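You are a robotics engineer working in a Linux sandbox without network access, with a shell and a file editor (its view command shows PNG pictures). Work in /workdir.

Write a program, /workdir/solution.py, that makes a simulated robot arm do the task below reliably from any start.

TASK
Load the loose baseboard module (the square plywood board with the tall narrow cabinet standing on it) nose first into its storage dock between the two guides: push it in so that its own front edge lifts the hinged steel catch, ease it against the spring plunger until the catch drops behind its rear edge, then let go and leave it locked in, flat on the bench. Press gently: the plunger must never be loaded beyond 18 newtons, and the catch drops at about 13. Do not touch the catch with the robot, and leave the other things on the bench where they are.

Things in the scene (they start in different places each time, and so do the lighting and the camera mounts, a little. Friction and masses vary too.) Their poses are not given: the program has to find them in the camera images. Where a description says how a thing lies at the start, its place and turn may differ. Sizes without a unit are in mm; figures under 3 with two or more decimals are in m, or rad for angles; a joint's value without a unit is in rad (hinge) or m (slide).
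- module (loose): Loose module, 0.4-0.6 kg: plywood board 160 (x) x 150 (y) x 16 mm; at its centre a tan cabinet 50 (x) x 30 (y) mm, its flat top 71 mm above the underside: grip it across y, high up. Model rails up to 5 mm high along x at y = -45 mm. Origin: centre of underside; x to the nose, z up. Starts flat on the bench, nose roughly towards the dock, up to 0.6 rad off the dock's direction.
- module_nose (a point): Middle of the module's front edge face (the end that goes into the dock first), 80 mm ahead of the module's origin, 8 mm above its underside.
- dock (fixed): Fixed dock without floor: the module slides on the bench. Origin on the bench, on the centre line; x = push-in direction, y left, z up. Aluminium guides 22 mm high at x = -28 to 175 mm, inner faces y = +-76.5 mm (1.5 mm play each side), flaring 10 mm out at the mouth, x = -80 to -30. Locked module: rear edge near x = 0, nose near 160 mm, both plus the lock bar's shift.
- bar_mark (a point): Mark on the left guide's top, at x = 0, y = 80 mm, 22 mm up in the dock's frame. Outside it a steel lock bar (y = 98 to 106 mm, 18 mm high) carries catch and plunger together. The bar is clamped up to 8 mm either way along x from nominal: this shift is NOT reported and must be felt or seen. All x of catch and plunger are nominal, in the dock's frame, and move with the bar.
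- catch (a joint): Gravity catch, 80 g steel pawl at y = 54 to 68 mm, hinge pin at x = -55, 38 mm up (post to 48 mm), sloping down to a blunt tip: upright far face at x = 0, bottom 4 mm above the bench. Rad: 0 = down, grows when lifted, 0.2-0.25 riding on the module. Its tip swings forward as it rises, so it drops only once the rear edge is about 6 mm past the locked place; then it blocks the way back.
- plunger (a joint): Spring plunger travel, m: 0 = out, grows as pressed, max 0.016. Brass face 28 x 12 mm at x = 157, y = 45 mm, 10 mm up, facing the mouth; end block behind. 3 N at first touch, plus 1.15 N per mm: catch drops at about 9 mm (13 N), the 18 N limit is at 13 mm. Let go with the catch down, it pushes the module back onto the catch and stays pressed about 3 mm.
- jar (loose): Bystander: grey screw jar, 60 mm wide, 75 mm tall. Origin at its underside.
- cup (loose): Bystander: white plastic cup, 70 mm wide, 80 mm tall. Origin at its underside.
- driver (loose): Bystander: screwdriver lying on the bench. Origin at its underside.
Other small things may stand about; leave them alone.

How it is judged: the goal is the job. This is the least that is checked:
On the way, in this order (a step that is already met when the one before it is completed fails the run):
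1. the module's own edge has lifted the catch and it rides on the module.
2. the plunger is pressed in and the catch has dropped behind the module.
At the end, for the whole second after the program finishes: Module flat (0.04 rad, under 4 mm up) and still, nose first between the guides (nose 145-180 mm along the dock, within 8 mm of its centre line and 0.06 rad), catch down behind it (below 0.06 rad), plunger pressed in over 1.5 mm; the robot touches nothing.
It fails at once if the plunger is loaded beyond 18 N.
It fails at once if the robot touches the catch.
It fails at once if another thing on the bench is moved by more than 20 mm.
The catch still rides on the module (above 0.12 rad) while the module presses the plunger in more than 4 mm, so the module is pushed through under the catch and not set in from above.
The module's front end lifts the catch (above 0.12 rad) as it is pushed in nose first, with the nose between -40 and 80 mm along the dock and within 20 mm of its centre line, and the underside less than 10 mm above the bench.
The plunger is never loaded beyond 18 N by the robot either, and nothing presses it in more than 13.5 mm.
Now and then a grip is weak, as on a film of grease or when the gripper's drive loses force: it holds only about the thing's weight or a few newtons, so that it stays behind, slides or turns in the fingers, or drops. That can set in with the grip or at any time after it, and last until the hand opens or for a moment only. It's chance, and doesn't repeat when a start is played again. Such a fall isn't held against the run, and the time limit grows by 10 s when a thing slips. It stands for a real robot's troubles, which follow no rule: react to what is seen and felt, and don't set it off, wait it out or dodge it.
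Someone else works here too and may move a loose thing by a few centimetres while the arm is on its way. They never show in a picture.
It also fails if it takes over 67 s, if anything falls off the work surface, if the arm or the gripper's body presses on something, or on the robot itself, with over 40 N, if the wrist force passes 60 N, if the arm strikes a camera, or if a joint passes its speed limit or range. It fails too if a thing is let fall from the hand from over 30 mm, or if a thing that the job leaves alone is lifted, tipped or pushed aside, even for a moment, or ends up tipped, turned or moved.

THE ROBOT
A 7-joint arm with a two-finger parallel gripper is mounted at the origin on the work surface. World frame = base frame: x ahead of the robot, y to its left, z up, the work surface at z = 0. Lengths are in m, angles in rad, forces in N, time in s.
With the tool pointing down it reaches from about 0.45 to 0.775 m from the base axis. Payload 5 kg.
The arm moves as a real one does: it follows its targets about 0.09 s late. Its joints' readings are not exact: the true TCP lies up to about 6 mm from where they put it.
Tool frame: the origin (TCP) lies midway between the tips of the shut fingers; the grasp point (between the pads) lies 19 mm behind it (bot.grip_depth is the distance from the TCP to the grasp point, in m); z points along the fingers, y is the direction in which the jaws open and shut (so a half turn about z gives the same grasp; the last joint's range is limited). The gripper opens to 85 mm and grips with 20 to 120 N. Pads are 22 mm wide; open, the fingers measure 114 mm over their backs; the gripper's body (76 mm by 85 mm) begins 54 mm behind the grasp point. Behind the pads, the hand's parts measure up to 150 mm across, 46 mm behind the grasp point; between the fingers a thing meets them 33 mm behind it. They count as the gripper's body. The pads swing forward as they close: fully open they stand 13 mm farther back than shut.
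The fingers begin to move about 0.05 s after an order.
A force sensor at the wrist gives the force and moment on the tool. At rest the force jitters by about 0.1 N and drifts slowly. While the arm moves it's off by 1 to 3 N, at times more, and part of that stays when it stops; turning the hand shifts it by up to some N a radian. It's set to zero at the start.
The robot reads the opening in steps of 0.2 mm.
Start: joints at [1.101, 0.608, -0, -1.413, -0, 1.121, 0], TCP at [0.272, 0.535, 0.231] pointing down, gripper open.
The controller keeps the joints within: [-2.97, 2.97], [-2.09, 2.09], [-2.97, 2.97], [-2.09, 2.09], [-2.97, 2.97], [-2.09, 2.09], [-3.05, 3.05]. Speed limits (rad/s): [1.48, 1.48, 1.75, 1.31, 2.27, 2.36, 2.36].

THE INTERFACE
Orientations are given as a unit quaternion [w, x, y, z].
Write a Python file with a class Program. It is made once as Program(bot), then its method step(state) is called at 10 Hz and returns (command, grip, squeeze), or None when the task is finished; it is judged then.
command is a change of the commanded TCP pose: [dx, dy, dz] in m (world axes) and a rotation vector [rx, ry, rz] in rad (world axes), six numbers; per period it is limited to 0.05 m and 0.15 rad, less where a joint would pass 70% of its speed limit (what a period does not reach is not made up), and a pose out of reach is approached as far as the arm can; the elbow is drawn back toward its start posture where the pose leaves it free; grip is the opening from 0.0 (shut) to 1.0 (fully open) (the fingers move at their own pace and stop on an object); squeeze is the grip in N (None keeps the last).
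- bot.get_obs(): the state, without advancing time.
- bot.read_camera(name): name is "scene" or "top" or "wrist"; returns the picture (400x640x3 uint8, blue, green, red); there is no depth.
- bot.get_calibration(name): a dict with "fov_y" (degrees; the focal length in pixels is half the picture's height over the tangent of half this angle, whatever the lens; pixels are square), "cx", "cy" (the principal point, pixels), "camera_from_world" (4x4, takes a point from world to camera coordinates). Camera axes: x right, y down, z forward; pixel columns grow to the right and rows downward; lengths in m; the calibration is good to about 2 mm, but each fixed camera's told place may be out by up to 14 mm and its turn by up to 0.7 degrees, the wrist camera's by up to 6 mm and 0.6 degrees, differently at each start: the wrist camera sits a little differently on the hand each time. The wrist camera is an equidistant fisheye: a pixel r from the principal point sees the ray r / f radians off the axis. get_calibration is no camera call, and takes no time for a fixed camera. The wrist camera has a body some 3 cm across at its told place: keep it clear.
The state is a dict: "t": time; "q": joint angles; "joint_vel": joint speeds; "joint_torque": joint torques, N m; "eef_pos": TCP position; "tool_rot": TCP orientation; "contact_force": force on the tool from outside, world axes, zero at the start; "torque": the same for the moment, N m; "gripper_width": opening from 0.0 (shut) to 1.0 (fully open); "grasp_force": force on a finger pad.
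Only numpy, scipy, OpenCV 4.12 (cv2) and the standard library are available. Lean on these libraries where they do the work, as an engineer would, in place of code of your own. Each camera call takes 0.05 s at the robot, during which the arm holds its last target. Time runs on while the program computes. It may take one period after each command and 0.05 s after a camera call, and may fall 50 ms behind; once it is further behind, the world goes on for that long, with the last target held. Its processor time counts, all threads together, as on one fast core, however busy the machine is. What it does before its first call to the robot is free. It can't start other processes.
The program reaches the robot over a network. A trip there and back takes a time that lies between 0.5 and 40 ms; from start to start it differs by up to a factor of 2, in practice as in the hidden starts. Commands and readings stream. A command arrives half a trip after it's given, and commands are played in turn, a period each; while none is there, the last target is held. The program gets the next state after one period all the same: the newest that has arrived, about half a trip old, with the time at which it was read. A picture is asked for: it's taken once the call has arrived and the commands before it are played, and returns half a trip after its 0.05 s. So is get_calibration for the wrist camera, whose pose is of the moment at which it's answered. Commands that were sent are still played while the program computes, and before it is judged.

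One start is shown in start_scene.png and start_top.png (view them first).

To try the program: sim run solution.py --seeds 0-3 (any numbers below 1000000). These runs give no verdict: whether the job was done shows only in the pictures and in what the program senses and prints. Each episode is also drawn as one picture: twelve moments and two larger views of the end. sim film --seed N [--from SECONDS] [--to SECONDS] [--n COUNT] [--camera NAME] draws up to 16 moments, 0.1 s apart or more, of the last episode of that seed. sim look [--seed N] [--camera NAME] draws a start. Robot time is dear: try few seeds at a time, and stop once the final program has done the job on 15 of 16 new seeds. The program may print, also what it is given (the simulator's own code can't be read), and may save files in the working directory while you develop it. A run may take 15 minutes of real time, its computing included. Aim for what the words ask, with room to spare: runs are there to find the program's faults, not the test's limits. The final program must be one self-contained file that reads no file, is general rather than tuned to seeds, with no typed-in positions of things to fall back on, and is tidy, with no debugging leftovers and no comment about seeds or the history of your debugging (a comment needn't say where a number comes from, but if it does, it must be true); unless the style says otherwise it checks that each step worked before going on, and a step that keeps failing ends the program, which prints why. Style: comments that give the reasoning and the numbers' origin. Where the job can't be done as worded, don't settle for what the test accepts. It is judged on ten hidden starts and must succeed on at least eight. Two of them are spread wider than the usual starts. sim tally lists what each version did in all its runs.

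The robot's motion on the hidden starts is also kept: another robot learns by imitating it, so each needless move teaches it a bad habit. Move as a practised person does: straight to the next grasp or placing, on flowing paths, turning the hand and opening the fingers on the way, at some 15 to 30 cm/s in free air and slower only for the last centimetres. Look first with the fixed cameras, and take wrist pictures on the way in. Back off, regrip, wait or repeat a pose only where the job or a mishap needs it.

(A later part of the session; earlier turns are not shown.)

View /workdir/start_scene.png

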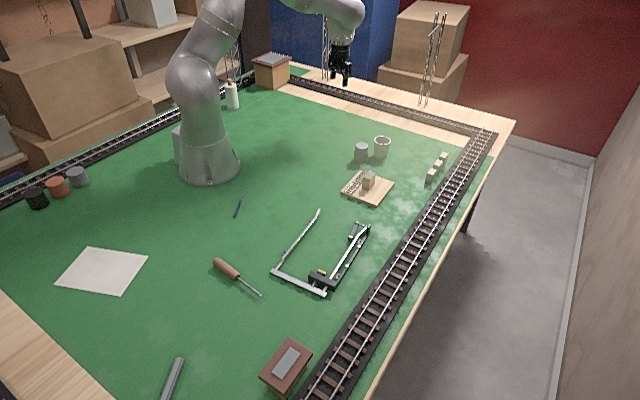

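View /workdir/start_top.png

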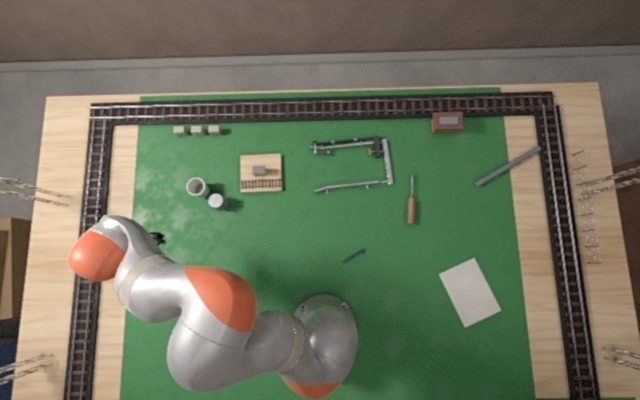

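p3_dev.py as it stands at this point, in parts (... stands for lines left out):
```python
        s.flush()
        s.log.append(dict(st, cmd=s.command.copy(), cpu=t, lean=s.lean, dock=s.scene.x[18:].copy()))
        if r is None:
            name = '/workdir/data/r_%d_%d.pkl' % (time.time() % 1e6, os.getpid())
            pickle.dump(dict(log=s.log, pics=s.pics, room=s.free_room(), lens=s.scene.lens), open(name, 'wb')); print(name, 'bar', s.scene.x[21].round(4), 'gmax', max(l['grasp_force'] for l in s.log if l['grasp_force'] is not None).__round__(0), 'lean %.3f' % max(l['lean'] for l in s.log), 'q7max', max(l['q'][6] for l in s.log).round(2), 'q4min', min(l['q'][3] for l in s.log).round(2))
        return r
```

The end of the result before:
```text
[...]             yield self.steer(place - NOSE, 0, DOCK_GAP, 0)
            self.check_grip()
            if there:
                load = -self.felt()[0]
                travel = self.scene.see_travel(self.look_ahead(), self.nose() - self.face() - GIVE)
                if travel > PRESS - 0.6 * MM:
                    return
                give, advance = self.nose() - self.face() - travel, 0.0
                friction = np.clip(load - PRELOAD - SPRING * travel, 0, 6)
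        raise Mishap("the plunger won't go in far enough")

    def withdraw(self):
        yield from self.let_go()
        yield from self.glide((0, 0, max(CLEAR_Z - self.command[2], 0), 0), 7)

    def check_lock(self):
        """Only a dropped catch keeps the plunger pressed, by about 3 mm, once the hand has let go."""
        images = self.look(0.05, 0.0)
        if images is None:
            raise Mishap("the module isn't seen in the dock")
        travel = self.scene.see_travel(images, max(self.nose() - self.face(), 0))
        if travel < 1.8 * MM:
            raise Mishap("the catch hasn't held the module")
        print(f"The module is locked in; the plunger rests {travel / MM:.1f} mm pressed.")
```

```bash
cd /workdir; cat > solution.py <<'E'
"""Load the baseboard module into its dock.

The top camera gives the first guess. The wrist camera is turned to lead the hand, since from behind
the gripper would hide the dock. It then sees the module's nose, the guides and the plunger in the
same pictures, so the errors of its mount and of the arm drop out of the measures that matter.
The wrist force guards the moves, and any mishap leads to a new grip where the module lies.

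Units are m, rad, N and s; shapes and edges are written in mm. A "pose" is (x, y, z, yaw).
"""
import itertools

import cv2
import numpy as np
from scipy.interpolate import PchipInterpolator
from scipy.spatial.transform import Rotation

cv2.setNumThreads(1)  # all threads' time counts, so more of them gain nothing

MM = 1e-3
DT = 0.1


class Failure(Exception):
    """Ends the program."""


class Mishap(Exception):
    """Calls for a new grip."""


class Blocked(Mishap):
    """The plunger is solid from the first touch."""


# ------------------------------------------------------------------------------------- geometry


def turn(yaw):
    return np.array([[np.cos(yaw), -np.sin(yaw)], [np.sin(yaw), np.cos(yaw)]])


def wrap(angle):
    return (angle + np.pi) % (2 * np.pi) - np.pi


def smooth(u):
    u = np.clip(u, 0, 1)
    return u * u * (3 - 2 * u)


def rigid(shift, rotvec=(0, 0, 0)):
    frame = np.eye(4)
    frame[:3, :3] = cv2.Rodrigues(np.array(rotvec, float))[0]
    frame[:3, 3] = shift
    return frame


def flat(x, y, yaw):
    return rigid((x, y, 0), (0, 0, yaw))


def pose_of(frame):
    return np.r_[frame[:3, 3], np.arctan2(frame[1, 0], frame[0, 0])]


def tool_frame(state):
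    return rigid(state["eef_pos"], Rotation.from_quat(np.roll(state["tool_rot"], -1)).as_rotvec())


def apply(frame, points):
    return points @ frame[:3, :3].T + frame[:3, 3]


def project(lens, points, fisheye):
    """Pixels of points given in the camera's frame."""
    focal = 200 / np.tan(np.radians(lens["fov_y"]) / 2)
    radius = np.hypot(points[..., 0], points[..., 1]) + 1e-9
    scale = np.arctan2(radius, points[..., 2]) / radius if fisheye else 1 / points[..., 2]
    return points[..., :2] * (focal * scale)[..., None] + (lens["cx"], lens["cy"])


def sample(image, pixels):
    return cv2.remap(image, pixels.astype(np.float32), None, cv2.INTER_LINEAR,
                     borderMode=cv2.BORDER_REPLICATE)


class Grid:
    """Square cells on a level plane of some frame; rows run along y, columns along x."""

    def __init__(self, low, high, cell, z):
        self.low, self.cell = np.array(low, float), cell
        x, y = np.meshgrid(np.arange(low[0], high[0], cell), np.arange(low[1], high[1], cell))
        self.points = np.dstack([x, y, np.full_like(x, z)]).astype(np.float32)

    def cells(self, xy):
        return (xy - self.low) / self.cell

    def match(self, image, shape, yaws=(0.0,), near=(0, 0), within=np.inf):
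        """Best (score, x, y, yaw) of a shape: rectangles (x0, x1, y0, y1, weight), drawn in turn."""
        allowed = np.uint8(np.abs(self.points[..., :2] - near).max(axis=2) <= within)
        reach = max(np.hypot(x, y) for r in shape for x in r[:2] for y in r[2:4]) * MM
        size, fine = 2 * int(reach / self.cell) + 5, 3
        best = (-np.inf,)
        for yaw in yaws:
            mask = np.zeros((size * fine, size * fine), np.float32)
            for x0, x1, y0, y1, weight in shape:
                corners = np.array([[x0, y0], [x1, y0], [x1, y1], [x0, y1]]) * MM @ turn(yaw).T
                corners = (corners / self.cell + size / 2) * fine - 0.5
                cv2.fillConvexPoly(mask, np.int32(np.round(corners * 16)), weight, cv2.LINE_8, 4)
            mask = cv2.resize(mask, (size, size), interpolation=cv2.INTER_AREA)
            scores = cv2.filter2D(np.float32(image), -1, mask / mask[mask > 0].sum(),
                                  borderType=cv2.BORDER_CONSTANT)
            _, score, _, cell = cv2.minMaxLoc(scores, allowed)
            best = max(best, (score, *(self.low + np.array(cell) * self.cell), yaw))
        return best


# --------------------------------------------------------------------------------- what is seen
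# Sizes are the task's, except these, measured in wrist pictures: the guides' tops and the brass
# are 8 mm across, the guides' feet lie at x = -31 to -9 and 129 to 151, the end block at about
# x = 180 to 198 and the dock's cross bar at about x = 213 to 229.

# Shapes for the coarse search: a negative surround, then the thing itself.
BOARD_SHAPE = [(-95, 95, -90, 90, -1), (-80, 80, -75, 75, 1)]
BRASS_SHAPE = [(-9, 9, -19, 19, -0.6), (-4, 4, -14, 14, 1)]
DOCK_SHAPE = [(-100, 245, -110, 130, -0.4), (-80, 215, -86, -77, 1), (-80, 215, 77, 86, 1),
              (-60, 195, 86, 106, 1), (213, 229, -88, 88, 1), (180, 198, 25, 100, 1)]
FLARE_SHAPE = [(-90, 0, side * 66, side * 102, -0.25) for side in (-1, 1)] + [
    (x, x + 10, side * (76.5 + flare), side * (84.5 + flare), 1)
    for side in (-1, 1) for x, flare in zip(range(-80, 0, 10), (9, 7, 5, 3, 1, 0, 0, 0))]


def about(shape, x):
    """The shape with its origin moved forward to x."""
    return [(x0 - x, x1 - x, *rest) for x0, x1, *rest in shape]


def edge(start, end, outward, count):
    """Rows of (point, direction along, direction outward) on a straight edge."""
    start, end = np.array(start) * MM, np.array(end) * MM
    along = (end - start) / np.linalg.norm(end - start)
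    return [(point, along, outward) for point in np.linspace(start, end, count)]


def rim(x0, x1, y0, y1, z, spacing):
    rows = []
    for x, out in ((x0, -1), (x1, 1)):
        rows += edge((x, y0 + 2, z), (x, y1 - 2, z), (out, 0, 0), int((y1 - y0) / spacing))
    for y, out in ((y0, -1), (y1, 1)):
        rows += edge((x0 + 2, y, z), (x1 - 2, y, z), (0, out, 0), int((x1 - x0) / spacing))
    return np.array(rows)


def dock_edges():
    """The guides' tops and tips, and the right guide's feet, which fix the place along the dock."""
    rows = []
    for side in (-1, 1):
        for y, out in ((76.5, -side), (84.5, side)):
            rows += edge((-25, side * y, 22), (170, side * y, 22), (0, out, 0), 30)
            rows += edge((-77, side * (y + 9.4), 22), (-33, side * (y + 0.6), 22), (0, out, 0), 10)
        rows += edge((-80, side * 88.5, 22), (-79.2, side * 92.5, 22), (-1, 0, 0), 4)
    for x, out in ((-31, -1), (-9, 1), (129, -1), (151, 1)):
        rows += edge((x, -100, 3), (x, -96, 3), (out, 0, 0), 4)
    return np.array(rows)


def pad_edges():
    """Tip and far side of the open pads' inner faces, in the tool's frame."""
    rows = []
    for y in (-42.5, 42.5):
        rows += edge((-8, y, -13), (8, y, -13), (0, 0, 1), 8)
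        rows += edge((-11, y, -16), (-11, y, -34), (-1, 0, 0), 8)
    return np.array(rows)


DOCK_EDGES, PAD_EDGES = dock_edges(), pad_edges()
BOARD_EDGES = rim(-80, 80, -75, 75, 16, spacing=4)
BRASS_EDGES = rim(157, 165, 31, 59, 16, spacing=2)
BRASS_BACK = BRASS_EDGES[BRASS_EDGES[:, 2, 0] > 0]

# Where the wrist camera sees past the gripper.
CLEAR = np.zeros((400, 640), np.float32)
CLEAR[4:-4, 4:-4] = 1
cv2.fillPoly(CLEAR, [np.int32([(0, 400), (0, 330), (70, 280), (160, 232), (395, 232), (475, 295),
                               (510, 400)])], 0)


def colours(picture):
    """Two colour ratios, which shadows hardly change, for finding things; and for each body's
    edges a plain mix of channels that is higher on it than beside it (ratios would shift an edge)."""
    b, g, r = cv2.split(cv2.GaussianBlur(picture.astype(np.float32), (0, 0), 0.8))
    total, grey, warm = b + g + r + 30, np.minimum(r, b), r + 0.3 * (r - b)
    return {"tan": (r - b) / total, "green": (2 * g - r - b) / total,
            "module": warm, "brass": warm, "dock": grey - np.abs(r - b), "hand": 0.65 * grey - g}


def wood(tan):
    """+1 for plywood and brass, -1 for mat and steel."""
    return np.clip((tan - 0.05) / 0.0375, -1, 1)


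def misleading(points):
    """Places in the dock where the catch hides the board, or the brass looks like more of it."""
    x, y = points[..., 0] / MM, points[..., 1] / MM
    return (x > -70) & (x < 15) & (y > 48) & (y < 95) | (x > 140) & (y > 25) & (y < 65)


def find_steps(image, at, normal, reach):
    """How far along each normal the image falls most steeply, and whether that is a true edge."""
    offsets = np.arange(-reach - 1, reach + 1.1, 0.5)
    profile = sample(image, at[:, None] + normal[:, None] * offsets[:, None])
    fall, offsets = profile[:, :-4] - profile[:, 4:], offsets[2:-2]
    peak = np.clip(np.argmax(fall * np.exp(-0.5 * (offsets / reach) ** 2), axis=1), 1, len(offsets) - 2)
    before, top, after = (fall[np.arange(len(peak)), peak + k] for k in (-1, 0, 1))
    vertex = (after - before) / (2 * np.maximum(2 * top - before - after, 1e-6))  # of their parabola
    miss = offsets[peak] + 0.5 * np.clip(vertex, -1, 1)
    return miss, (top > 10) & (np.abs(miss) < reach - 0.5)


def survey(picture, lens):
    """Module and dock (x, y, yaw) in the top camera's picture, and a map of how bare the mat is."""
    grid = Grid((0.2, -0.6), (0.9, 0.6), 4 * MM, 18 * MM)  # the bench in front of the arm
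    images = colours(sample(picture, project(lens, apply(lens["camera_from_world"], grid.points), False)))
    bare = images["green"] / np.median(images["green"])  # 1 on the mat, 0 on grey things
    tan = np.maximum(wood(images["tan"]), 0)

    score, x, y, yaw = grid.match(tan, BOARD_SHAPE, np.arange(0, np.pi / 2, 0.05))
    if score < 0.4:
        raise Failure("the top camera shows no module")

    def rail_brightness(heading):
        track = np.c_[np.linspace(-70, 70, 30), np.full(30, -45)] * MM @ turn(heading).T + (x, y)
        return np.mean(sample(images["module"], grid.cells(track)[None]))

    # The board is nearly square: its dark rails, right of the middle, tell which edge is the nose.
    module = np.array([x, y, wrap(min(yaw + np.arange(4) * np.pi / 2, key=rail_brightness))])

    grey, shape = np.clip((0.8 - bare) / 0.6, 0, 1) * (1 - tan), about(DOCK_SHAPE, 70)
    yaw = grid.match(grey, shape, module[2] + np.arange(-1.2, 1.21, 0.1))[3]
    score, x, y, yaw = grid.match(grey, shape, yaw + np.arange(-0.06, 0.061, 0.015))
    if score < 0.3:
        raise Failure("the top camera shows no dock")
    return module, np.r_[(x, y) - turn(yaw) @ (70 * MM, 0), yaw], grid, bare


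class Scene:
    """What is known of the scene: an iterated Kalman filter on edges in the wrist pictures."""

    # The state: small errors (shift, turn) of the camera's mount, the hand and the module, then the
    # dock's (x, y, yaw), the bar's shift and the plunger's travel.
    MOUNT, HAND, MODULE, DOCK = slice(0, 6), slice(6, 12), slice(12, 18), slice(18, 21)
    BAR, TRAVEL = 21, 22

    def __init__(self, lens, tool, module, dock):
        self.lens, self.tool = lens, tool
        self.mount = np.linalg.inv(lens["camera_from_world"] @ tool)
        self.module, self.held = flat(*module), False
        self.x = np.zeros(23)
        self.x[self.DOCK] = dock
        # Spreads follow the task's error bounds: mount 6 mm and 0.6 degrees, arm 6 mm, bar 8 mm.
        spread = np.r_[[3 * MM] * 3, [0.006] * 3, [3 * MM] * 3, [0.003] * 3,
                       5 * MM, 5 * MM, 0, 0, 0, 0.03, 5 * MM, 5 * MM, 0.02, 6 * MM, 0]
        self.cov = np.diag(spread ** 2 + 1e-12)
        for axis in (0, 1):  # the top camera's error, up to some 30 mm, is common to module and dock
            both = [self.MODULE.start + axis, self.DOCK.start + axis]
            self.cov[np.ix_(both, both)] += (15 * MM) ** 2

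    def frames(self, x=None):
        x = self.x if x is None else x

        def nudged(frame, error):
            moved = rigid((0, 0, 0), error[3:]) @ frame
            moved[:3, 3] = frame[:3, 3] + error[:3]
            return moved

        hand, module = nudged(self.tool, x[self.HAND]), nudged(self.module, x[self.MODULE])
        dock, mount = flat(*x[self.DOCK]), x[self.MOUNT]
        return {"hand": hand, "camera": hand @ self.mount @ rigid(mount[:3], mount[3:]),
                "module": hand @ module if self.held else module,
                "dock": dock, "brass": dock @ rigid((x[self.BAR] + x[self.TRAVEL], 0, 0))}

    def between(self, parent, child, x=None):
        frames = self.frames(x)
        return np.linalg.inv(frames[parent]) @ frames[child]

    def loosen(self, part, spread):
        index = np.arange(len(self.x))[part]
        self.cov[index, index] += np.square(spread)

    def move_hand(self, tool, doubt=0.0):
        """The arm's error drifts slowly along its way; doubt is that of the picture's moment."""
        way = np.linalg.norm(tool[:3, 3] - self.tool[:3, 3])
        swing = abs(wrap(pose_of(tool)[3] - pose_of(self.tool)[3]))
        shift = 0.2 * MM + doubt + way * np.array([0.01, 0.01, 0.005])
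        self.loosen(self.HAND, np.r_[shift, 0.0005 + 0.005 * way + np.array([0, 0, 0.004 * swing])])
        self.tool = tool

    def place_module(self, frame, held, spread):
        """Start the module's estimate anew, in the hand's frame if it is held."""
        self.module = np.linalg.inv(self.frames()["hand"]) @ frame if held else frame
        self.held = held
        self.x[self.MODULE] = self.cov[self.MODULE] = self.cov[:, self.MODULE] = 0
        self.loosen(self.MODULE, spread)

    def lay_module(self, frame):
        x, y, _, yaw = pose_of(frame)
        self.place_module(flat(x, y, yaw), False, [4 * MM, 4 * MM, 0.3 * MM, 0.002, 0.002, 0.04])

    def plan_view(self, image, grid, frame):
        """A wrist picture laid out on a grid in some frame, and which cells it truly shows."""
        view = (np.linalg.inv(self.frames()["camera"]) @ frame).astype(np.float32)
        pixels = project(self.lens, apply(view, grid.points), True)
        return sample(image, pixels), sample(CLEAR, pixels) > 0.99

    def fit(self, images, body, edges, reaches, least):
        """Fit a body's edges, searching ever less far (in pixels) across them.

        The result is kept only if at least so many points, and most of those in view, agree with it.
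        """
        points, along, outward = edges.transpose(1, 0, 2)

        def pixels(x, where=points):
            return project(self.lens, apply(self.between("camera", body, x), where), True)

        x, at = self.x, pixels(self.x)
        normal = (pixels(x, points + along * MM) - at)[:, ::-1] * (1, -1)
        normal /= np.linalg.norm(normal, axis=1)[:, None]
        normal *= np.sign(np.sum(normal * (pixels(x, points + outward * MM) - at), axis=1))[:, None]
        slopes = np.array([np.sum((pixels(x + d) - at) * normal, axis=1) / 1e-5
                           for d in np.eye(len(x)) * 1e-5]).T
        prior = np.linalg.inv(self.cov)
        for reach in reaches:
            at = pixels(x)
            visible = (sample(CLEAR, at[None])[0] > 0.99) | (body == "hand")
            miss, found = find_steps(images[body], at, normal, reach)
            found &= visible
            step = np.zeros_like(x)
            # Cauchy weights. Neighbouring points share their errors, so each counts as good to 1 pixel.
            for scale in np.geomspace(reach, 0.2 * reach, 6):
                weight = found / (1 + ((miss - slopes @ step) / scale) ** 2)
                total = prior + slopes.T @ (slopes * weight[:, None])
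                step = np.linalg.solve(total, slopes.T @ (weight * miss) + prior @ (self.x - x))
            x = x + step
        agree = np.sum(found & (np.abs(miss - slopes @ step) < 1.2))
        if agree < max(least, 0.6 * visible.sum()):
            return False
        self.x, self.cov = x, np.linalg.inv(total)
        return True

    def match_module(self, images, reach, twist, height=16 * MM):
        """The module's frame to a cell of 3 mm, searched about where it is thought to be."""
        grid = Grid((-reach - 0.11,) * 2, (reach + 0.11,) * 2, 3 * MM, height)
        frame = self.frames()["module"]
        tan, shown = self.plan_view(images["tan"], grid, frame)
        shown &= ~misleading(apply(self.between("dock", "module"), grid.points))
        yaws = np.arange(-twist, twist + 0.01, 0.06)
        score, x, y, yaw = grid.match(wood(tan) * shown, BOARD_SHAPE, yaws, within=reach)
        return frame @ flat(x, y, yaw) if score > 0.2 else None

    def see_module(self, images, reach, twist):
        """It may have been moved, or have slipped, so each picture finds it afresh."""
        frame = self.match_module(images, reach, twist)
        if frame is None:
            return False
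        kept = self.module, self.x.copy(), self.cov.copy()
        jump = pose_of(np.linalg.inv(self.frames()["module"]) @ frame)
        if not self.held:
            self.lay_module(frame)
        elif np.hypot(*jump[:2]) > 4 * MM or abs(jump[3]) > 0.07:  # more than the search's own steps
            self.place_module(frame, True, [4 * MM, 4 * MM, MM, 0.01, 0.01, 0.04])
        else:
            self.loosen(self.MODULE, [3 * MM, 3 * MM, 0.3 * MM, 0.002, 0.002, 0.03])
        hidden = misleading(apply(self.between("dock", "module"), BOARD_EDGES[:, 0]))
        if self.fit(images, "module", BOARD_EDGES[~hidden], (10, 5, 3), least=28):
            return True
        self.module, self.x, self.cov = kept
        return False

    def find_mouth(self, images):
        """First sight of the flares, which may lie some 20 mm from where they were expected."""
        grid = Grid((-0.13, -0.14), (0.03, 0.14), 1.5 * MM, 22 * MM)
        dock = self.frames()["dock"]
        metal, shown = self.plan_view(images["dock"], grid, dock)
        tips = grid.cells(np.array([[x, y] for x in (-85, -62) for y in (-88, 88)]) * MM)
        if self.frames()["camera"][2, 3] > 0.28 or not sample(np.uint8(shown), tips[None]).all():
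            return False  # too far off, or out of view
        contrast = np.clip((metal - np.median(metal[shown])) / 60, -0.3, 1) * shown
        _, x, y, _ = grid.match(contrast, about(FLARE_SHAPE, -50), near=(-50 * MM, 0), within=33 * MM)
        kept = self.x.copy(), self.cov.copy()
        self.x[self.DOCK][:2] = apply(dock, np.array([x + 50 * MM, y, 0]))[:2]
        self.loosen(self.DOCK, [5 * MM, 5 * MM, 0.02])
        if self.fit(images, "dock", DOCK_EDGES, (10, 10, 5, 3), least=14):
            return True
        self.x, self.cov = kept
        return False

    def find_plunger(self, images):
        """The bar's shift, from the brass while nothing presses it."""
        grid = Grid((0.14, 0.02), (0.183, 0.07), 0.5 * MM, 16 * MM)
        tan, shown = self.plan_view(images["tan"], grid, self.frames()["dock"])
        ahead = grid.points[..., 0] > self.between("dock", "module")[0, 3] + 82 * MM
        self.x[self.BAR] = grid.match(wood(tan) * (shown & ahead), BRASS_SHAPE)[1] - 161 * MM
        self.loosen([self.BAR], 3 * MM)
        return self.fit(images, "brass", BRASS_EDGES, (4, 3), least=18) and abs(self.x[self.BAR]) < 13 * MM

    def see_travel(self, images, guess):
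        """The plunger's travel, from the back of the brass; the guess if that isn't made out."""
        self.x[self.TRAVEL] = guess
        self.loosen([self.TRAVEL], 3 * MM)
        self.fit(images, "brass", BRASS_BACK, (5, 3), least=7)
        return self.x[self.TRAVEL]


# --------------------------------------------------------------------------- the way to the dock

NOSE = 80 * MM
ENTRY = -100 * MM - NOSE  # the module's middle where it must be in line: nose 20 mm before the flares
FLOOR = Grid((-0.75, -0.45), (0.1, 0.45), 3 * MM, 16 * MM)  # in the dock's frame
OUTLINE = rim(-80, 80, -75, 75, 0, spacing=14)[:, 0, :2]


def under_board(module, margin):
    """The floor's cells that a module, given in the dock's frame, covers."""
    local = np.abs(apply(np.linalg.inv(module), FLOOR.points))
    return (local[..., 0] < 80 * MM + margin) & (local[..., 1] < 75 * MM + margin)


def plan_path(start, room, dock):
    """Places (x, y, yaw) in the dock's frame from start to the entry.

    Of a family of Bezier curves, with the turn made early or late, it takes the shortest and
    least bent that keeps the board's outline 18 mm from things (room: distance to the nearest).
    """
    u = np.linspace(0, 1, 25)
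    basis = np.c_[(1 - u) ** 3, 3 * u * (1 - u) ** 2, 3 * u * u * (1 - u), u ** 3]
    here, end = start[:2], np.array([ENTRY, 0])
    span = max(np.linalg.norm(end - here), 0.06)
    paths = np.array([
        np.c_[basis @ [here, here + turn(heading) @ (lead * span, 0), end - (tail * span, 0), end],
              start[2] * (1 - smooth((u - begin) / (finish - begin)))]
        for heading, lead, tail, (begin, finish) in itertools.product(
            np.arange(12) * np.pi / 6, (0.25, 0.6), (0.12, 0.25, 0.45), ((0, 0.9), (0, 0.5), (0.35, 1)))])
    cos, sin = np.cos(paths[..., 2:]), np.sin(paths[..., 2:])
    outline = np.stack([paths[..., :1] + cos * OUTLINE[:, 0] - sin * OUTLINE[:, 1],
                        paths[..., 1:2] + sin * OUTLINE[:, 0] + cos * OUTLINE[:, 1]], axis=-1)
    gap = sample(room, FLOOR.cells(outline).reshape(-1, len(OUTLINE), 2)).min(axis=1).reshape(len(paths), -1)
    legs = np.diff(paths[..., :2], axis=1)
    bends = wrap(np.diff(np.arctan2(legs[..., 1], legs[..., 0]), axis=1))
    radius = np.linalg.norm(paths[..., :2] @ dock[:2, :2].T + dock[:2, 3], axis=2)
    cost = (np.linalg.norm(legs, axis=2).sum(axis=1)
            + 0.1 * np.sum(bends ** 2, axis=1)
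            + 0.3 * np.sum(np.diff(paths[..., 2], axis=1) ** 2, axis=1)
            + 0.1 * np.sum(np.maximum(1 - gap / (18 * MM), 0) ** 2, axis=1)
            + np.sum(np.maximum(0.44 - radius, 0), axis=1))  # the arm's inner reach
    best = np.argmin(cost)
    if gap[best].min() < min(3 * MM, gap[best, 0] / 2):
        raise Failure("no free way leads to the dock")
    return paths[best]


def speed_limit(nose, stop):
    """Brisk in the open, slow while the mouth is measured and entered, and slow near the plunger.

    Each zone is (from, to, speed) of the nose's place; the hand brakes for it at 0.3 m/s^2.
    """
    zones = [(-np.inf, np.inf, 0.22), (-105 * MM, -55 * MM, 0.07), (-55 * MM, np.inf, 0.15),
             (130 * MM, np.inf, 0.05), (stop, np.inf, 0.02)]
    return min(np.sqrt(speed ** 2 + 2 * 0.3 * max(begin - nose, 0)) for begin, end, speed in zones if nose < end)


class Follower:
    """Two low-pass stages, so that a new estimate bends the path and doesn't break it."""

    def __init__(self, value):
        self.inner = self.value = value

    def follow(self, goal):
        self.inner = self.inner + 0.6 * (goal - self.inner)
        self.value = self.value + 0.6 * (self.inner - self.value)
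        return self.value


# -------------------------------------------------------------------------------------- the job

GRIP_Z = 36 * MM  # TCP height: the pads' middle is then 16 mm below the cabinet's top
CLEAR_Z = 115 * MM  # over the cabinet (71 mm) and the cup (80 mm)
SQUEEZE = 55  # holds the moment of 16 N acting 45 mm below the pads; a much harder grip chatters
AJAR = 50 / 85  # frees the 30 mm cabinet; the fingers' backs (40 mm out) miss the catch (54 mm)
CARRY_GAP, DOCK_GAP = 3 * MM, 1.2 * MM  # just off the bench, whose friction would blur the force
SLIP = 4 * MM  # a shift of the nose in the hand that is well beyond the pads' give

PRELOAD, SPRING = 3.0, 1.15 / MM
PRESS = 11.2 * MM  # midway between the catch's drop (9 mm, 0.4 more at that gap) and the limit (13 mm)
GIVE = 0.6 * MM  # by which the nose is seen to lead the plunger's travel at that load
MOST_LOAD = 17.0
ARM_STIFFNESS = 15 / MM  # along the dock, as measured against a solid stop

INNER_REACH = 0.416  # the elbow is at its limit with the wrist 0.412 m from the base's axis
MOST_LEAN = 0.11  # between the guides, the underside's middle is then 9.5 mm off the bench


class Program:
    def __init__(self, bot):
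        self.bot = bot
        self.state = bot.get_obs()
        self.command = pose_of(tool_frame(self.state))
        self.lean = 0.0  # of the hand to its left, about its heading
        self.grip = 1.0
        self.free_force = np.zeros(3)  # the sensor's reading with nothing touching the hand

        self.scene = self.top_bare = self.near_view = None
        self.mouth_seen = self.plunger_seen = False

        # Of the present grip:
        self.seat = np.eye(4)  # the module in the hand's frame
        self.width = None
        self.anchor = None
        self.relief = np.zeros(2)  # how far the hand has given way, sideways and up
        self.trail = []  # the commands given

        self.script = self.run()

    def step(self, state):
        self.state = state
        try:
            return next(self.script, None)
        except Failure as reason:
            print(f"Stopped: {reason}.")
            return None

    def run(self):
        self.first_look()
        mishaps = []
        while len(mishaps) < 10 and sum(isinstance(m, Blocked) for m in mishaps) < 2:
            try:
                yield from self.regrip() if mishaps else self.reach()
                yield from self.grasp()
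                place = yield from self.carry()
                yield from self.press(place)
                yield from self.withdraw()
                self.check_lock()
                return
            except Mishap as mishap:
                print(f"{self.state['t']:.1f} s: {mishap}.")
                mishaps.append(mishap)
        yield from self.withdraw()
        raise Failure(f"the module is not locked in after {len(mishaps)} tries, as {mishaps[-1]}")

    # ---- moving

    def move(self, pose, lean=None):
        """One period's command towards a pose, within the controller's limits."""
        before = Rotation.from_euler("ZX", (self.command[3], -self.lean))
        change = pose - self.command
        change /= max(1, np.linalg.norm(change[:3]) / 0.04, abs(change[3]) / 0.145)
        self.command = self.command + change
        self.lean = self.lean if lean is None else lean
        swing = Rotation.from_euler("ZX", (self.command[3], -self.lean)) * before.inv()
        return np.r_[change[:3], swing.as_rotvec()], self.grip, SQUEEZE

    def hold(self):
        return self.move(self.command)

    def glide(self, shift, periods):
        start = self.command
        for k in range(1, periods + 1):
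            yield self.move(start + np.array(shift) * smooth(k / periods))

    # ---- looking and feeling

    def picture(self):
        """Take a wrist picture, and bring the hand's place in the scene to its moment."""
        before = self.bot.get_obs()
        picture = self.bot.read_camera("wrist")
        after = self.state = self.bot.get_obs()
        # The picture is of the start of the call's 0.05 s, the state that follows of their end.
        share = np.clip(1 - 0.05 / max(after["t"] - before["t"], 1e-3), 0, 1)
        first, last = tool_frame(before), tool_frame(after)
        swing = Rotation.from_matrix(last[:3, :3] @ first[:3, :3].T).as_rotvec()
        way = last[:3, 3] - first[:3, 3]
        tool = rigid((0, 0, 0), swing * share) @ first
        tool[:3, 3] = first[:3, 3] + way * share
        self.scene.move_hand(tool, doubt=0.05 * np.linalg.norm(way))
        return colours(picture)

    def first_look(self):
        module, dock, grid, bare = survey(self.bot.read_camera("top"), self.bot.get_calibration("top"))
        # Kept relative to the dock, the map sheds the top camera's error along with it.
        self.top_bare = sample(bare, grid.cells(apply(flat(*dock), FLOOR.points)[..., :2]))
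        self.top_bare[under_board(np.linalg.inv(flat(*dock)) @ flat(*module), 10 * MM)] = 1

        scene = self.scene = Scene(self.bot.get_calibration("wrist"), tool_frame(self.state), module, dock)
        images = self.picture()
        scene.fit(images, "hand", PAD_EDGES, (20, 8, 3), least=20)  # where the camera truly sits
        # The module, seen by both cameras, gives the top one's error. Seen from the side, the
        # board's outline takes in its edge faces, and so belongs to half its height.
        frame = scene.match_module(images, 0.05, 0.0, height=8 * MM)
        if frame is not None:
            for part in (Scene.MODULE, Scene.DOCK):
                scene.x[part][:2] += frame[:2, 3] - module[:2]

    def look(self, reach, twist):
        """Find the module, and the dock if in view, in a new picture. Returns it, or None."""
        images = self.picture()
        if not self.scene.see_module(images, reach, twist):
            return None
        if not (self.mouth_seen and self.scene.fit(images, "dock", DOCK_EDGES, (8, 5, 3), least=14)):
            self.mouth_seen |= self.scene.find_mouth(images)
        return images

    def free_room(self):
        """Distance from each cell of the floor to the nearest thing."""
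        taken = self.top_bare < 0.45
        if self.near_view is not None:
            green, then = self.near_view
            now = self.scene.frames()
            green, shown = self.scene.plan_view(
                green, FLOOR, now["camera"] @ np.linalg.inv(then["camera"]) @ now["dock"])
            board = under_board(np.linalg.inv(now["dock"]) @ then["module"], 7 * MM)
            grey = green < 0.35 * np.median(green[shown & ~board])
            # The wrist's view from above the module is newer and sharper. Glare also looks grey
            # to it, so it is believed only within 40 mm of things that the top camera saw.
            near = cv2.dilate(np.uint8(taken), cv2.getStructuringElement(cv2.MORPH_ELLIPSE, (27, 27))) > 0
            taken = np.where(shown, grey & near, taken) & ~board
        taken = cv2.morphologyEx(np.uint8(taken), cv2.MORPH_OPEN, np.ones((2, 2), np.uint8)) > 0
        x, y = FLOOR.points[..., 0] / MM, FLOOR.points[..., 1] / MM
        taken |= (x > -80) & (np.abs(y) > 80) & (y > -95) & (y < 110)  # the guides and the lock bar
        return cv2.distanceTransform(np.uint8(~taken), cv2.DIST_L2, 5) * FLOOR.cell

    def arm_error(self):
        return self.scene.x[Scene.HAND][[0, 1, 2, 5]]

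    def nose(self, across=0.0):
        """A point of the module's nose in the dock's frame."""
        return apply(self.scene.between("dock", "module"), np.array([NOSE, across, 10 * MM]))

    def face(self):
        """Where along the dock the plunger's face rests."""
        return 157 * MM + self.scene.x[Scene.BAR]

    def depth(self):
        """How far the nose is past that, on the plunger's line."""
        return self.nose(45 * MM)[0] - self.face()

    def felt(self):
        """The force on the hand, along the dock's axes."""
        return self.scene.frames()["dock"][:3, :3].T @ (self.state["contact_force"] - self.free_force)

    # ---- taking hold and letting go

    def grasp_pose(self):
        """The camera sits on the tool's x side, which is turned to the module's nose."""
        x, y, _, yaw = pose_of(self.scene.frames()["module"])
        x, y = (x, y) + turn(yaw) @ (0, self.seat[1, 3])  # the jaws' true middle, from any grip before
        heading = self.scene.x[Scene.DOCK][2]
        return np.array([x, y, GRIP_Z, heading + wrap(yaw - heading)]) - self.arm_error()

    def reach(self):
        """Swing over to the module and down around its cabinet, correcting by pictures on the way."""
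        start, opening, goal = self.command, self.grip, Follower(self.grasp_pose())
        way, ramp = goal.value - start, 0.6
        over = max(np.linalg.norm(way[:2]) / 0.25, abs(way[3]) / 1.35, 0.3) + ramp  # above the cabinet
        end = over + 0.6
        times = np.linspace(0, over, 100)
        progress = np.cumsum(smooth(times / ramp) * smooth((over - times) / ramp))
        sink = PchipInterpolator([-1, 0, over - 0.3, over + 0.15, end, end + 1],
                                 [start[2], start[2], min(start[2], CLEAR_Z), 70 * MM, GRIP_Z, GRIP_Z])
        looks = [t for t in (over - 0.8, over - 0.2, end - 0.2) if t > 0.3]
        clock, pace = 0.0, 1.0
        while clock < end or np.abs(self.grasp_pose() - goal.value)[:2].max() > 1.5 * MM:
            aim = goal.follow(self.grasp_pose())
            astray = np.linalg.norm((self.grasp_pose() - aim)[:2])
            # Low down, a module that was moved is caught up with before the fingers go deeper.
            pace += np.clip((0.3 if clock > over - 0.3 and astray > 8 * MM else 1.0) - pace, -0.4, 0.3)
            clock += pace * DT
            pose = start + (aim - start) * np.interp(clock, times, progress / progress[-1])
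            pose[2] = sink(clock) + (aim[2] - GRIP_Z) * smooth(clock / over)
            yield self.move(pose)

            if clock < over - 0.1:
                self.free_force = self.state["contact_force"]
            elif self.felt()[2] > 10:
                self.grip = opening
                yield self.move(np.r_[self.command[:2], self.state["eef_pos"][2] + 10 * MM, self.command[3]])
                raise Mishap("a finger came down on something")
            if looks and clock >= looks[0]:
                looks.pop(0)
                images = self.look(0.06, 0.24)
                if images is None and len(looks) < 2:
                    raise Mishap("the module isn't where it was")
                if len(looks) == 1:
                    self.near_view = images["green"], self.scene.frames()
                if not looks and opening == 1 and np.linalg.norm((self.grasp_pose() - aim)[:3]) < 4 * MM:
                    self.grip = 0.0  # from fully open, the fingers take longer than the arm to settle

    def grasp(self):
        scene = self.scene
        if self.grip == AJAR:
            yield self.hold()  # from here they close in 0.2 s, and must not catch the arm still sinking
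        self.grip = 0.0
        for _ in range(20):
            width = self.state["gripper_width"] * 85
            if width > 36:
                self.free_force = self.state["contact_force"]
            yield self.hold()
            if width < 36 and abs(width - self.state["gripper_width"] * 85) < 0.85:
                break
        self.width, self.trail = self.state["gripper_width"] * 85, []
        if not 26 < self.width < 35:
            raise Mishap("the fingers didn't close on the cabinet")
        if self.look(0.02, 0.06) is None:
            raise Mishap("the module isn't seen in the hand")
        scene.place_module(scene.frames()["module"], True, [MM, MM, 0.3 * MM, 0.002, 0.002, 0.01])
        self.seat = scene.between("hand", "module")

    def let_go(self):
        """Open the hand; the module is then flat on the bench about where it was held."""
        self.scene.move_hand(tool_frame(self.state))
        self.scene.lay_module(self.scene.frames()["module"])
        self.grip = max(AJAR, self.grip)
        for _ in range(10):
            yield self.hold()
            if self.state["gripper_width"] * 85 > 40:
                return
        raise Failure("the hand doesn't open")

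    def regrip(self):
        """Open and find the module: re-centre if it is still between the fingers, else go over the top."""
        yield self.hold()  # the arm comes to rest first
        yield from self.let_go()
        if self.lean > 0.03:
            raise Failure("the module is too close to the arm's base to be gripped anew")
        seen = self.look(0.06, 0.42) is not None
        shift = self.grasp_pose() - self.command
        along, across = turn(-self.grasp_pose()[3]) @ shift[:2]
        if seen and np.all(np.abs([along, across, *shift[2:]]) < (35 * MM, 10 * MM, 10 * MM, 0.35)):
            yield from self.glide(shift, 3 + int(np.linalg.norm(shift * (1, 1, 1, 0.05)) / (10 * MM)))
            return

        # A module that isn't seen has stayed behind, hidden by the hand: look back along the way.
        back = np.zeros(4)
        if not seen and self.trail:
            behind = [pose for pose in self.trail if np.linalg.norm((pose - self.trail[-1])[:2]) > 70 * MM]
            back[:2] = ((behind or self.trail[:1])[-1] - self.command)[:2]
            self.scene.x[Scene.MODULE][:2] += back[:2]
            self.trail = []
        start = self.command
        height = np.clip(start[2] + (0 if seen else 0.06), CLEAR_Z + 0.03, 0.25)
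        for k in range(1, 11):
            yield self.move(start + np.array([0, 0, height - start[2], 0]) * smooth(k / 8)
                            + back * smooth((k - 3) / 7))
        if self.look(0.14, 0.72) is None:
            raise Mishap("the module isn't seen from above")
        # Fully open, the fingers' backs (57 mm out) could reach the catch (54 mm) or its pin.
        self.grip = 1.0 if self.nose()[0] < -40 * MM else AJAR
        yield from self.reach()

    def withdraw(self):
        yield from self.let_go()
        yield from self.glide((0, 0, max(CLEAR_Z - self.command[2], 0), 0), 7)

    # ---- into the dock

    def anchors(self):
        """All that turns a module's pose in the dock into a command: dock, hold and arm error."""
        frames, tool = self.scene.frames(), self.scene.tool
        module = pose_of(frames["module"])
        hold = pose_of(frames["hand"]) - module
        upright = flat(0, 0, pose_of(tool)[3])[:3, :3] @ np.diag([1, -1, -1]) @ tool[:3, :3].T
        hold[:3] = upright @ hold[:3]  # as it would be without the lean
        hold[:2], hold[3] = turn(-module[3]) @ hold[:2], wrap(hold[3])
        return np.r_[self.scene.x[Scene.DOCK], hold, self.arm_error()]

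    def steer(self, x, y, z, yaw):
        """The command that puts the module at a pose in the dock's frame."""
        # The arm yields only 1 mm to 12-35 N, so the hand gives way when the board bears on a guide
        # or on the bench by more than the sensor's error. (Hanging free, it pulls down by 4-6 N.)
        _, side, up = self.felt()
        bearing = np.array([side - np.clip(side, -3, 3), max(up - 2, 0)])
        self.relief = np.clip(self.relief + bearing * 0.01 * MM, -3 * MM, 3 * MM)
        y, z = (y, z) + self.relief
        dock, hold, error = np.split(self.anchor.value, [3, 7])
        xy = dock[:2] + turn(dock[2]) @ (x, y) + turn(dock[2] + yaw) @ hold[:2]
        pose = np.r_[xy, z + hold[2], dock[2] + yaw + hold[3]] - error

        # A dock close to the base is beyond the folded elbow with the tool upright. Leaning the hand
        # outward about the board's left edge moves the wrist, 0.33 m above that edge, back into reach.
        radius = np.linalg.norm(pose[:2])
        outward = (turn(-pose[3]) @ pose[:2])[1] / radius
        lean = max(INNER_REACH - radius, 0) / (0.33 * max(outward, 0.5))
        if lean > MOST_LEAN:
            raise Failure("the way into the dock is too close to the arm's base")
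        pose[:3] += lean * np.r_[turn(pose[3]) @ (0, hold[2] - 8 * MM), 75 * MM]
        self.trail.append(self.command)
        return self.move(pose, lean)

    def check_grip(self):
        if abs(self.state["gripper_width"] * 85 - self.width) > 3:
            raise Mishap("the cabinet has left the pads or turned in them")
        if self.state["grasp_force"] < 0.5 * SQUEEZE:
            raise Mishap("the grip has gone weak")

    def check_way(self):
        """Carrying takes up to some 7 N when the hand speeds up; much more is a collision."""
        if np.linalg.norm(self.felt()[:2]) > 12:
            here = self.state["eef_pos"][:2]  # the arm is behind its command
            back = (here - self.command[:2]) / (np.linalg.norm(here - self.command[:2]) + 1e-9)
            yield self.move(np.r_[here + back * 4 * MM, self.command[2:]])
            raise Mishap("the module has run into something")

    def look_ahead(self):
        """A picture with the module in hand: has it slipped, and where are guides and plunger?"""
        images = self.look(0.04, 0.12)
        if images is None:
            raise Mishap("the module isn't seen in the hand")
        if not self.plunger_seen and self.nose()[0] > 115 * MM:
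            self.plunger_seen = self.scene.find_plunger(images)
        slip = np.linalg.norm((self.scene.between("hand", "module") - self.seat) @ (NOSE, 0, 0, 1))
        if slip > SLIP:
            raise Mishap(f"the module has slipped {slip / MM:.0f} mm in the fingers")
        return images

    def route(self):
        """The path onto the centre line, and a measure along it that goes on as the nose's place."""
        start = pose_of(self.scene.between("dock", "module"))[[0, 1, 3]]
        if start[0] > ENTRY and abs(self.nose()[1]) < 12 * MM and abs(start[2]) < 0.3:
            path = np.array([start, [start[0], 0, 0]])  # already in the mouth: only square it up
        else:
            path = plan_path(start, self.free_room(), self.scene.frames()["dock"])
        # A turn counts as the way that the board's corners, 0.11 m out, travel.
        marks = np.r_[0, np.cumsum(np.linalg.norm(np.diff(path, axis=0) * (1, 1, 0.11), axis=1) + 1e-9)]
        return path, marks + path[-1, 0] + NOSE - marks[-1]

    def carry(self):
        """One flowing move: to the mouth, under the catch and on until just before the plunger."""
        self.anchor, self.relief = Follower(self.anchors()), np.zeros(2)
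        path, marks = self.route()
        # Pictures: once under way, at first sight of the flares, near their throat, past the catch,
        # and with the plunger in view but, at any shift of the bar, not yet reached.
        looks = [x * MM for x in (-100, -60, 30, 132) if x * MM > marks[0]]
        if marks[0] < -220 * MM:
            looks.insert(0, marks[0] + 50 * MM)
        place, speed, lift, waited, forces = marks[0], 0.0, 0.0, 0, []
        for tick in itertools.count(1):
            # The nose stops short of whatever hasn't been seen yet.
            stop = self.face() - 3 * MM if self.plunger_seen else 142 * MM if self.mouth_seen else -88 * MM
            speed = min(speed_limit(place + speed * DT, stop), speed + 0.5 * DT, 0.02 * tick ** 2)
            # The flares narrow by 1 in 5: the nose goes in no further than its side error allows.
            self.scene.move_hand(tool_frame(self.state))
            in_flares = max(marks[-1], -95 * MM) < place < -25 * MM
            if in_flares and abs(self.nose()[1]) > 2 * MM + (-30 * MM - place) / 5:
                speed, waited = 0.0, waited + 1
                if waited > 10:
                    raise Mishap("the nose can't be brought onto the dock's centre line")
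            place = min(place + speed * DT, max(stop, place))

            x, y, yaw = (np.interp(place, marks, column) for column in path.T)
            lift = min(np.interp(place, (-100 * MM, -30 * MM), (CARRY_GAP, DOCK_GAP)), lift + 1.5 * MM)
            self.anchor.follow(self.anchors())
            yield self.steer(x + max(place - marks[-1], 0), y, lift, yaw)
            self.check_grip()
            yield from self.check_way()
            forces.append(self.felt()[0])

            if place >= stop and self.plunger_seen:
                break
            if place >= stop or looks and place >= looks[0]:
                looks = [mark for mark in looks if mark > place]
                seen = self.mouth_seen, self.plunger_seen
                self.look_ahead()
                if place >= stop and seen == (self.mouth_seen, self.plunger_seen):
                    raise Mishap(f"the dock's {'plunger' if self.mouth_seen else 'mouth'} isn't seen")
        if place < self.face() - MM:  # the sensor's zero wanders with the arm's motion: take it anew
            self.free_force = self.free_force + self.scene.frames()["dock"][:3, 0] * np.mean(forces[-3:])
        return max(place, marks[-1])

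    def press(self, place):
        """Press the plunger in by sight, while the force bars going further than is safe.

        The anchors stay as they are, so that this loop alone makes up what a picture finds missing.
        """
        give, friction, advance, yields = GIVE, 0.0, 2 * MM, False
        for _ in range(40):
            self.scene.move_hand(tool_frame(self.state))
            depth, load = self.depth(), -self.felt()[0]
            excess = load - PRELOAD - SPRING * max(depth, 0)
            if excess > 8:
                yield self.steer(place - NOSE - 1.5 * MM, 0, DOCK_GAP, 0)
                reason = f"the plunger doesn't yield ({load:.0f} N at {depth / MM:.1f} mm)"
                raise Mishap(reason) if yields else Blocked(reason)

            # The last advance has yet to show in the readings, so it is taken off what remains.
            ahead = min(PRESS + give - depth, (MOST_LOAD + friction - load) / SPRING) - advance
            there = abs(advance) < 0.6 * MM and ahead < 0.25 * MM
            # With the bar far back, the plunger's stem can butt on the dock's cross bar. So until the
            # plunger is felt to yield, each step must keep below the limit against a solid stop too.
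            yields = yields or depth > 2.2 * MM and excess < 4
            most = 2 * MM
            if not yields:
                clear = max(-0.4 * MM - depth, 0) - advance
                most = min(most, max(clear, 0.45 * MM), clear + (MOST_LOAD - 1 - load) / ARM_STIFFNESS)
            advance = max(min(0.7 * ahead, most), -0.5 * MM)
            place += advance
            yield self.steer(place - NOSE, 0, DOCK_GAP, 0)
            self.check_grip()

            if there:
                load, images = -self.felt()[0], self.look_ahead()
                travel = self.scene.see_travel(images, self.depth() - GIVE)
                if travel > PRESS - 0.6 * MM:
                    return
                give, advance = self.depth() - travel, 0.0
                friction = np.clip(load - PRELOAD - SPRING * travel, 0, 6)
        raise Mishap("the plunger won't go in far enough")

    def check_lock(self):
        """Only a dropped catch keeps the plunger pressed, by about 3 mm, once the hand has let go."""
        images = self.look(0.05, 0.0)
        if images is None:
            raise Mishap("the module isn't seen in the dock")
        travel = self.scene.see_travel(images, max(self.depth(), 0))
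        if travel < 1.8 * MM:
            raise Mishap("the catch hasn't held the module")
        print(f"The module is locked in; the plunger rests {travel / MM:.1f} mm pressed.")
E
cat > p3_dev.py <<'E'


import pickle, time, os
_fit = Scene.fit
def fit(s, images, body, *a, **k):
    r = _fit(s, images, body, *a, **k); s.note = getattr(s, 'note', '') + ' ' + body + ('+' if r else '-FAIL'); return r
Scene.fit = fit
_fm = Scene.find_mouth
def fm(s, images):
    b = s.frames()['dock']; r = _fm(s, images)
    if r: s.note += ' mouth %s' % (pose_of(np.linalg.inv(b) @ s.frames()['dock'])[[0, 1, 3]] * 1e3).round(1)
    return r
Scene.find_mouth = fm
_P = Program
class Program(_P):
    def __init__(s, bot):
        s.log = []; s.pending = None; super().__init__(bot)
    def picture(s):
        s.flush(); r = super().picture(); s.pending = s.state['t']; return r
    def let_go(s):
        s.flush(); yield from super().let_go()
    def flush(s):
        if s.pending is None: return
        sc = s.scene; m = pose_of(sc.between('dock', 'module'))
        print(f"pic {s.pending:5.2f} mod[{m[0]*1e3+80:6.1f} {m[1]*1e3:6.1f} {m[2]*1e3:4.1f} {m[3]*1e3:6.1f}] depth {s.depth()*1e3:6.1f} brass {sc.x[22]*1e3:.1f} F {s.felt().round(1)} inhand {(sc.between('hand','module')[:3,3]*1e3).round(1)}" + getattr(sc, 'note', '')); sc.note = ''; s.pending = None
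    def step(s, st):
        t = time.process_time(); r = super().step(st); t = time.process_time() - t
        s.flush(); s.log.append(dict(st, cmd=s.command.copy(), cpu=t, lean=s.lean, dock=s.scene.x[18:].copy()))
        if r is None:
            name = '/workdir/data/r_%d_%d.pkl' % (time.time() % 1e6, os.getpid())
            pickle.dump(dict(log=s.log), open(name, 'wb')); print(name, 'bar', s.scene.x[21].round(4), 'gmax', round(max(l['grasp_force'] for l in s.log)), 'lean %.3f' % max(l['lean'] for l in s.log))
        return r
E
cat solution.py p3_dev.py > dev.py; rm data/r_*; sim run dev.py --seeds 0,68,85,87,156,151 > out.txt; sh summ.sh; grep FAIL out.txt
```

```text
seed 0: ran (13.04 s, 0.19 s of it while the program computed)
  peaks (forces smoothed over 0.04 s; joint_speed as a share of its limit): {'wrist_N': 15.52, 'joint_speed': 0.36}
    The module is locked in; the plunger rests 3.2 mm pressed.
    /workdir/data/r_220035_22031.pkl bar 0.0054 gmax 56 lean 0.000
seed 68: ran (13.07 s, 0.2 s of it while the program computed)
  peaks (forces smoothed over 0.04 s; joint_speed as a share of its limit): {'wrist_N': 15.86, 'joint_speed': 0.43}; upsets: ['module was moved 26 mm at 2.2 s']
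    The module is locked in; the plunger rests 2.8 mm pressed.
    /workdir/data/r_220033_22035.pkl bar 0.0071 gmax 55 lean 0.000
seed 85: ran (16.66 s, 0.2 s of it while the program computed)
  peaks (forces smoothed over 0.04 s; joint_speed as a share of its limit): {'wrist_N': 15.45, 'joint_speed': 0.54}
    10.9 s: the module isn't seen in the hand.
    The module is locked in; the plunger rests 3.0 mm pressed.
    /workdir/data/r_220051_22033.pkl bar 0.006 gmax 56 lean 0.000
seed 87: ran (14.83 s, 0.19 s of it while the program computed)
  peaks (forces smoothed over 0.04 s; joint_speed as a share of its limit): {'wrist_N': 15.88, 'joint_speed': 0.45}; upsets: ['module was moved 30 mm at 1.4 s']
    4.2 s: the grip has gone weak.
    The module is locked in; the plunger rests 3.1 mm pressed.
    /workdir/data/r_220038_22038.pkl bar -0.0011 gmax 56 lean 0.000
seed 156: ran (13.22 s, 0.19 s of it while the program computed)
  peaks (forces smoothed over 0.04 s; joint_speed as a share of its limit): {'wrist_N': 15.38, 'joint_speed': 0.34}; upsets: ['module was moved 20 mm at 2.0 s']
    The module is locked in; the plunger rests 2.5 mm pressed.
    /workdir/data/r_220058_24615.pkl bar -0.0041 gmax 56 lean 0.000
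seed 151: ran (13.13 s, 0.19 s of it while the program computed)
  peaks (forces smoothed over 0.04 s; joint_speed as a share of its limit): {'wrist_N': 15.48, 'joint_speed': 0.49}
    The module is locked in; the plunger rests 3.0 mm pressed.
    /workdir/data/r_220052_24686.pkl bar -0.0008 gmax 56 lean 0.000
6 run
    pic  5.80 mod[ -93.9   -4.4  2.5   10.0] depth -251.4 brass 0.0 F [ 2.5  0.1 -4.4] inhand [ 0.1 -0.4 35.9] module+ dock+ mouth [ -3.4   2.3 -10.5]
    pic 10.74 mod[ 173.5   -0.4  1.1    2.6] depth   11.1 brass 10.6 F [-15.6  -2.1  -0.9] inhand [-0.2 -0.4 36.2] module+ dock+ brass+
    pic  5.77 mod[ -91.0    9.7  2.3   11.7] depth -248.5 brass 0.0 F [ 1.8  0.8 -4.5] inhand [-0.3  0.1 35.9] module+ dock+ mouth [ -6.1 -11.9 -11.6]
    pic 10.79 mod[ 175.7   -0.3  0.9    4.0] depth   11.5 brass 10.9 F [-16.   -1.   -0.8] inhand [-0.6  0.1 36.2] module+ dock+ brass+
    pic  5.97 mod[ -99.8  -15.5  2.5   20.9] depth -257.7 brass 0.0 F [ 1.9  0.  -4. ] inhand [-0.3  0.1 35.7] module+ dock+ mouth [  0.4  12.4 -17.6]
    pic 14.36 mod[ 174.3   -0.4  0.6    4.2] depth   11.2 brass 10.8 F [-15.8  -1.7  -1.2] inhand [-0.3  0.2 36.8] module+ dock+ brass+
    pic  7.62 mod[-101.6    1.4  3.8   19.9] depth -259.5 brass 0.0 F [ 2.   0.1 -4.4] inhand [-0.2  0.  36. ] module+ dock+ mouth [  0.8  -4.7 -18.3]
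    pic 12.55 mod[ 167.7   -0.4  0.8    3.7] depth   11.8 brass 11.2 F [-15.9  -1.   -0.7] inhand [-0.3  0.1 36.2] module+ dock+ brass+
    pic  6.22 mod[ -99.2   -8.6  2.6   20.4] depth -257.1 brass 0.0 F [ 2.3  0.3 -4.8] inhand [ 0.1 -0.7 35.9] module+ dock+ mouth [  1.6   5.2 -18.2]
    pic 10.93 mod[ 164.4   -0.4  0.8    3.1] depth   11.3 brass 10.7 F [-15.1  -1.1  -1.2] inhand [-0.4 -0.5 36.1] module+ dock+ brass+
    pic  6.15 mod[-101.1   -9.9  2.7   33.1] depth -259.6 brass 0.0 F [ 2.  -0.6 -5.3] inhand [-0.2 -0.2 35.6] module+ dock+ mouth [  2.6   5.4 -25.7]
    pic 10.85 mod[ 167.6   -0.3  0.9    5.5] depth   11.2 brass 10.7 F [-16.   -1.3  -2.1] inhand [-0.7 -0.  35.7] module+ dock+ brass+
    pic 10.91 mod[ 174.8   -0.2  1.2    0.9] depth   11.9 brass 0.0 F [-11.   -1.3   0.7] inhand [-0.4  0.1 36.1] module-FAIL
```

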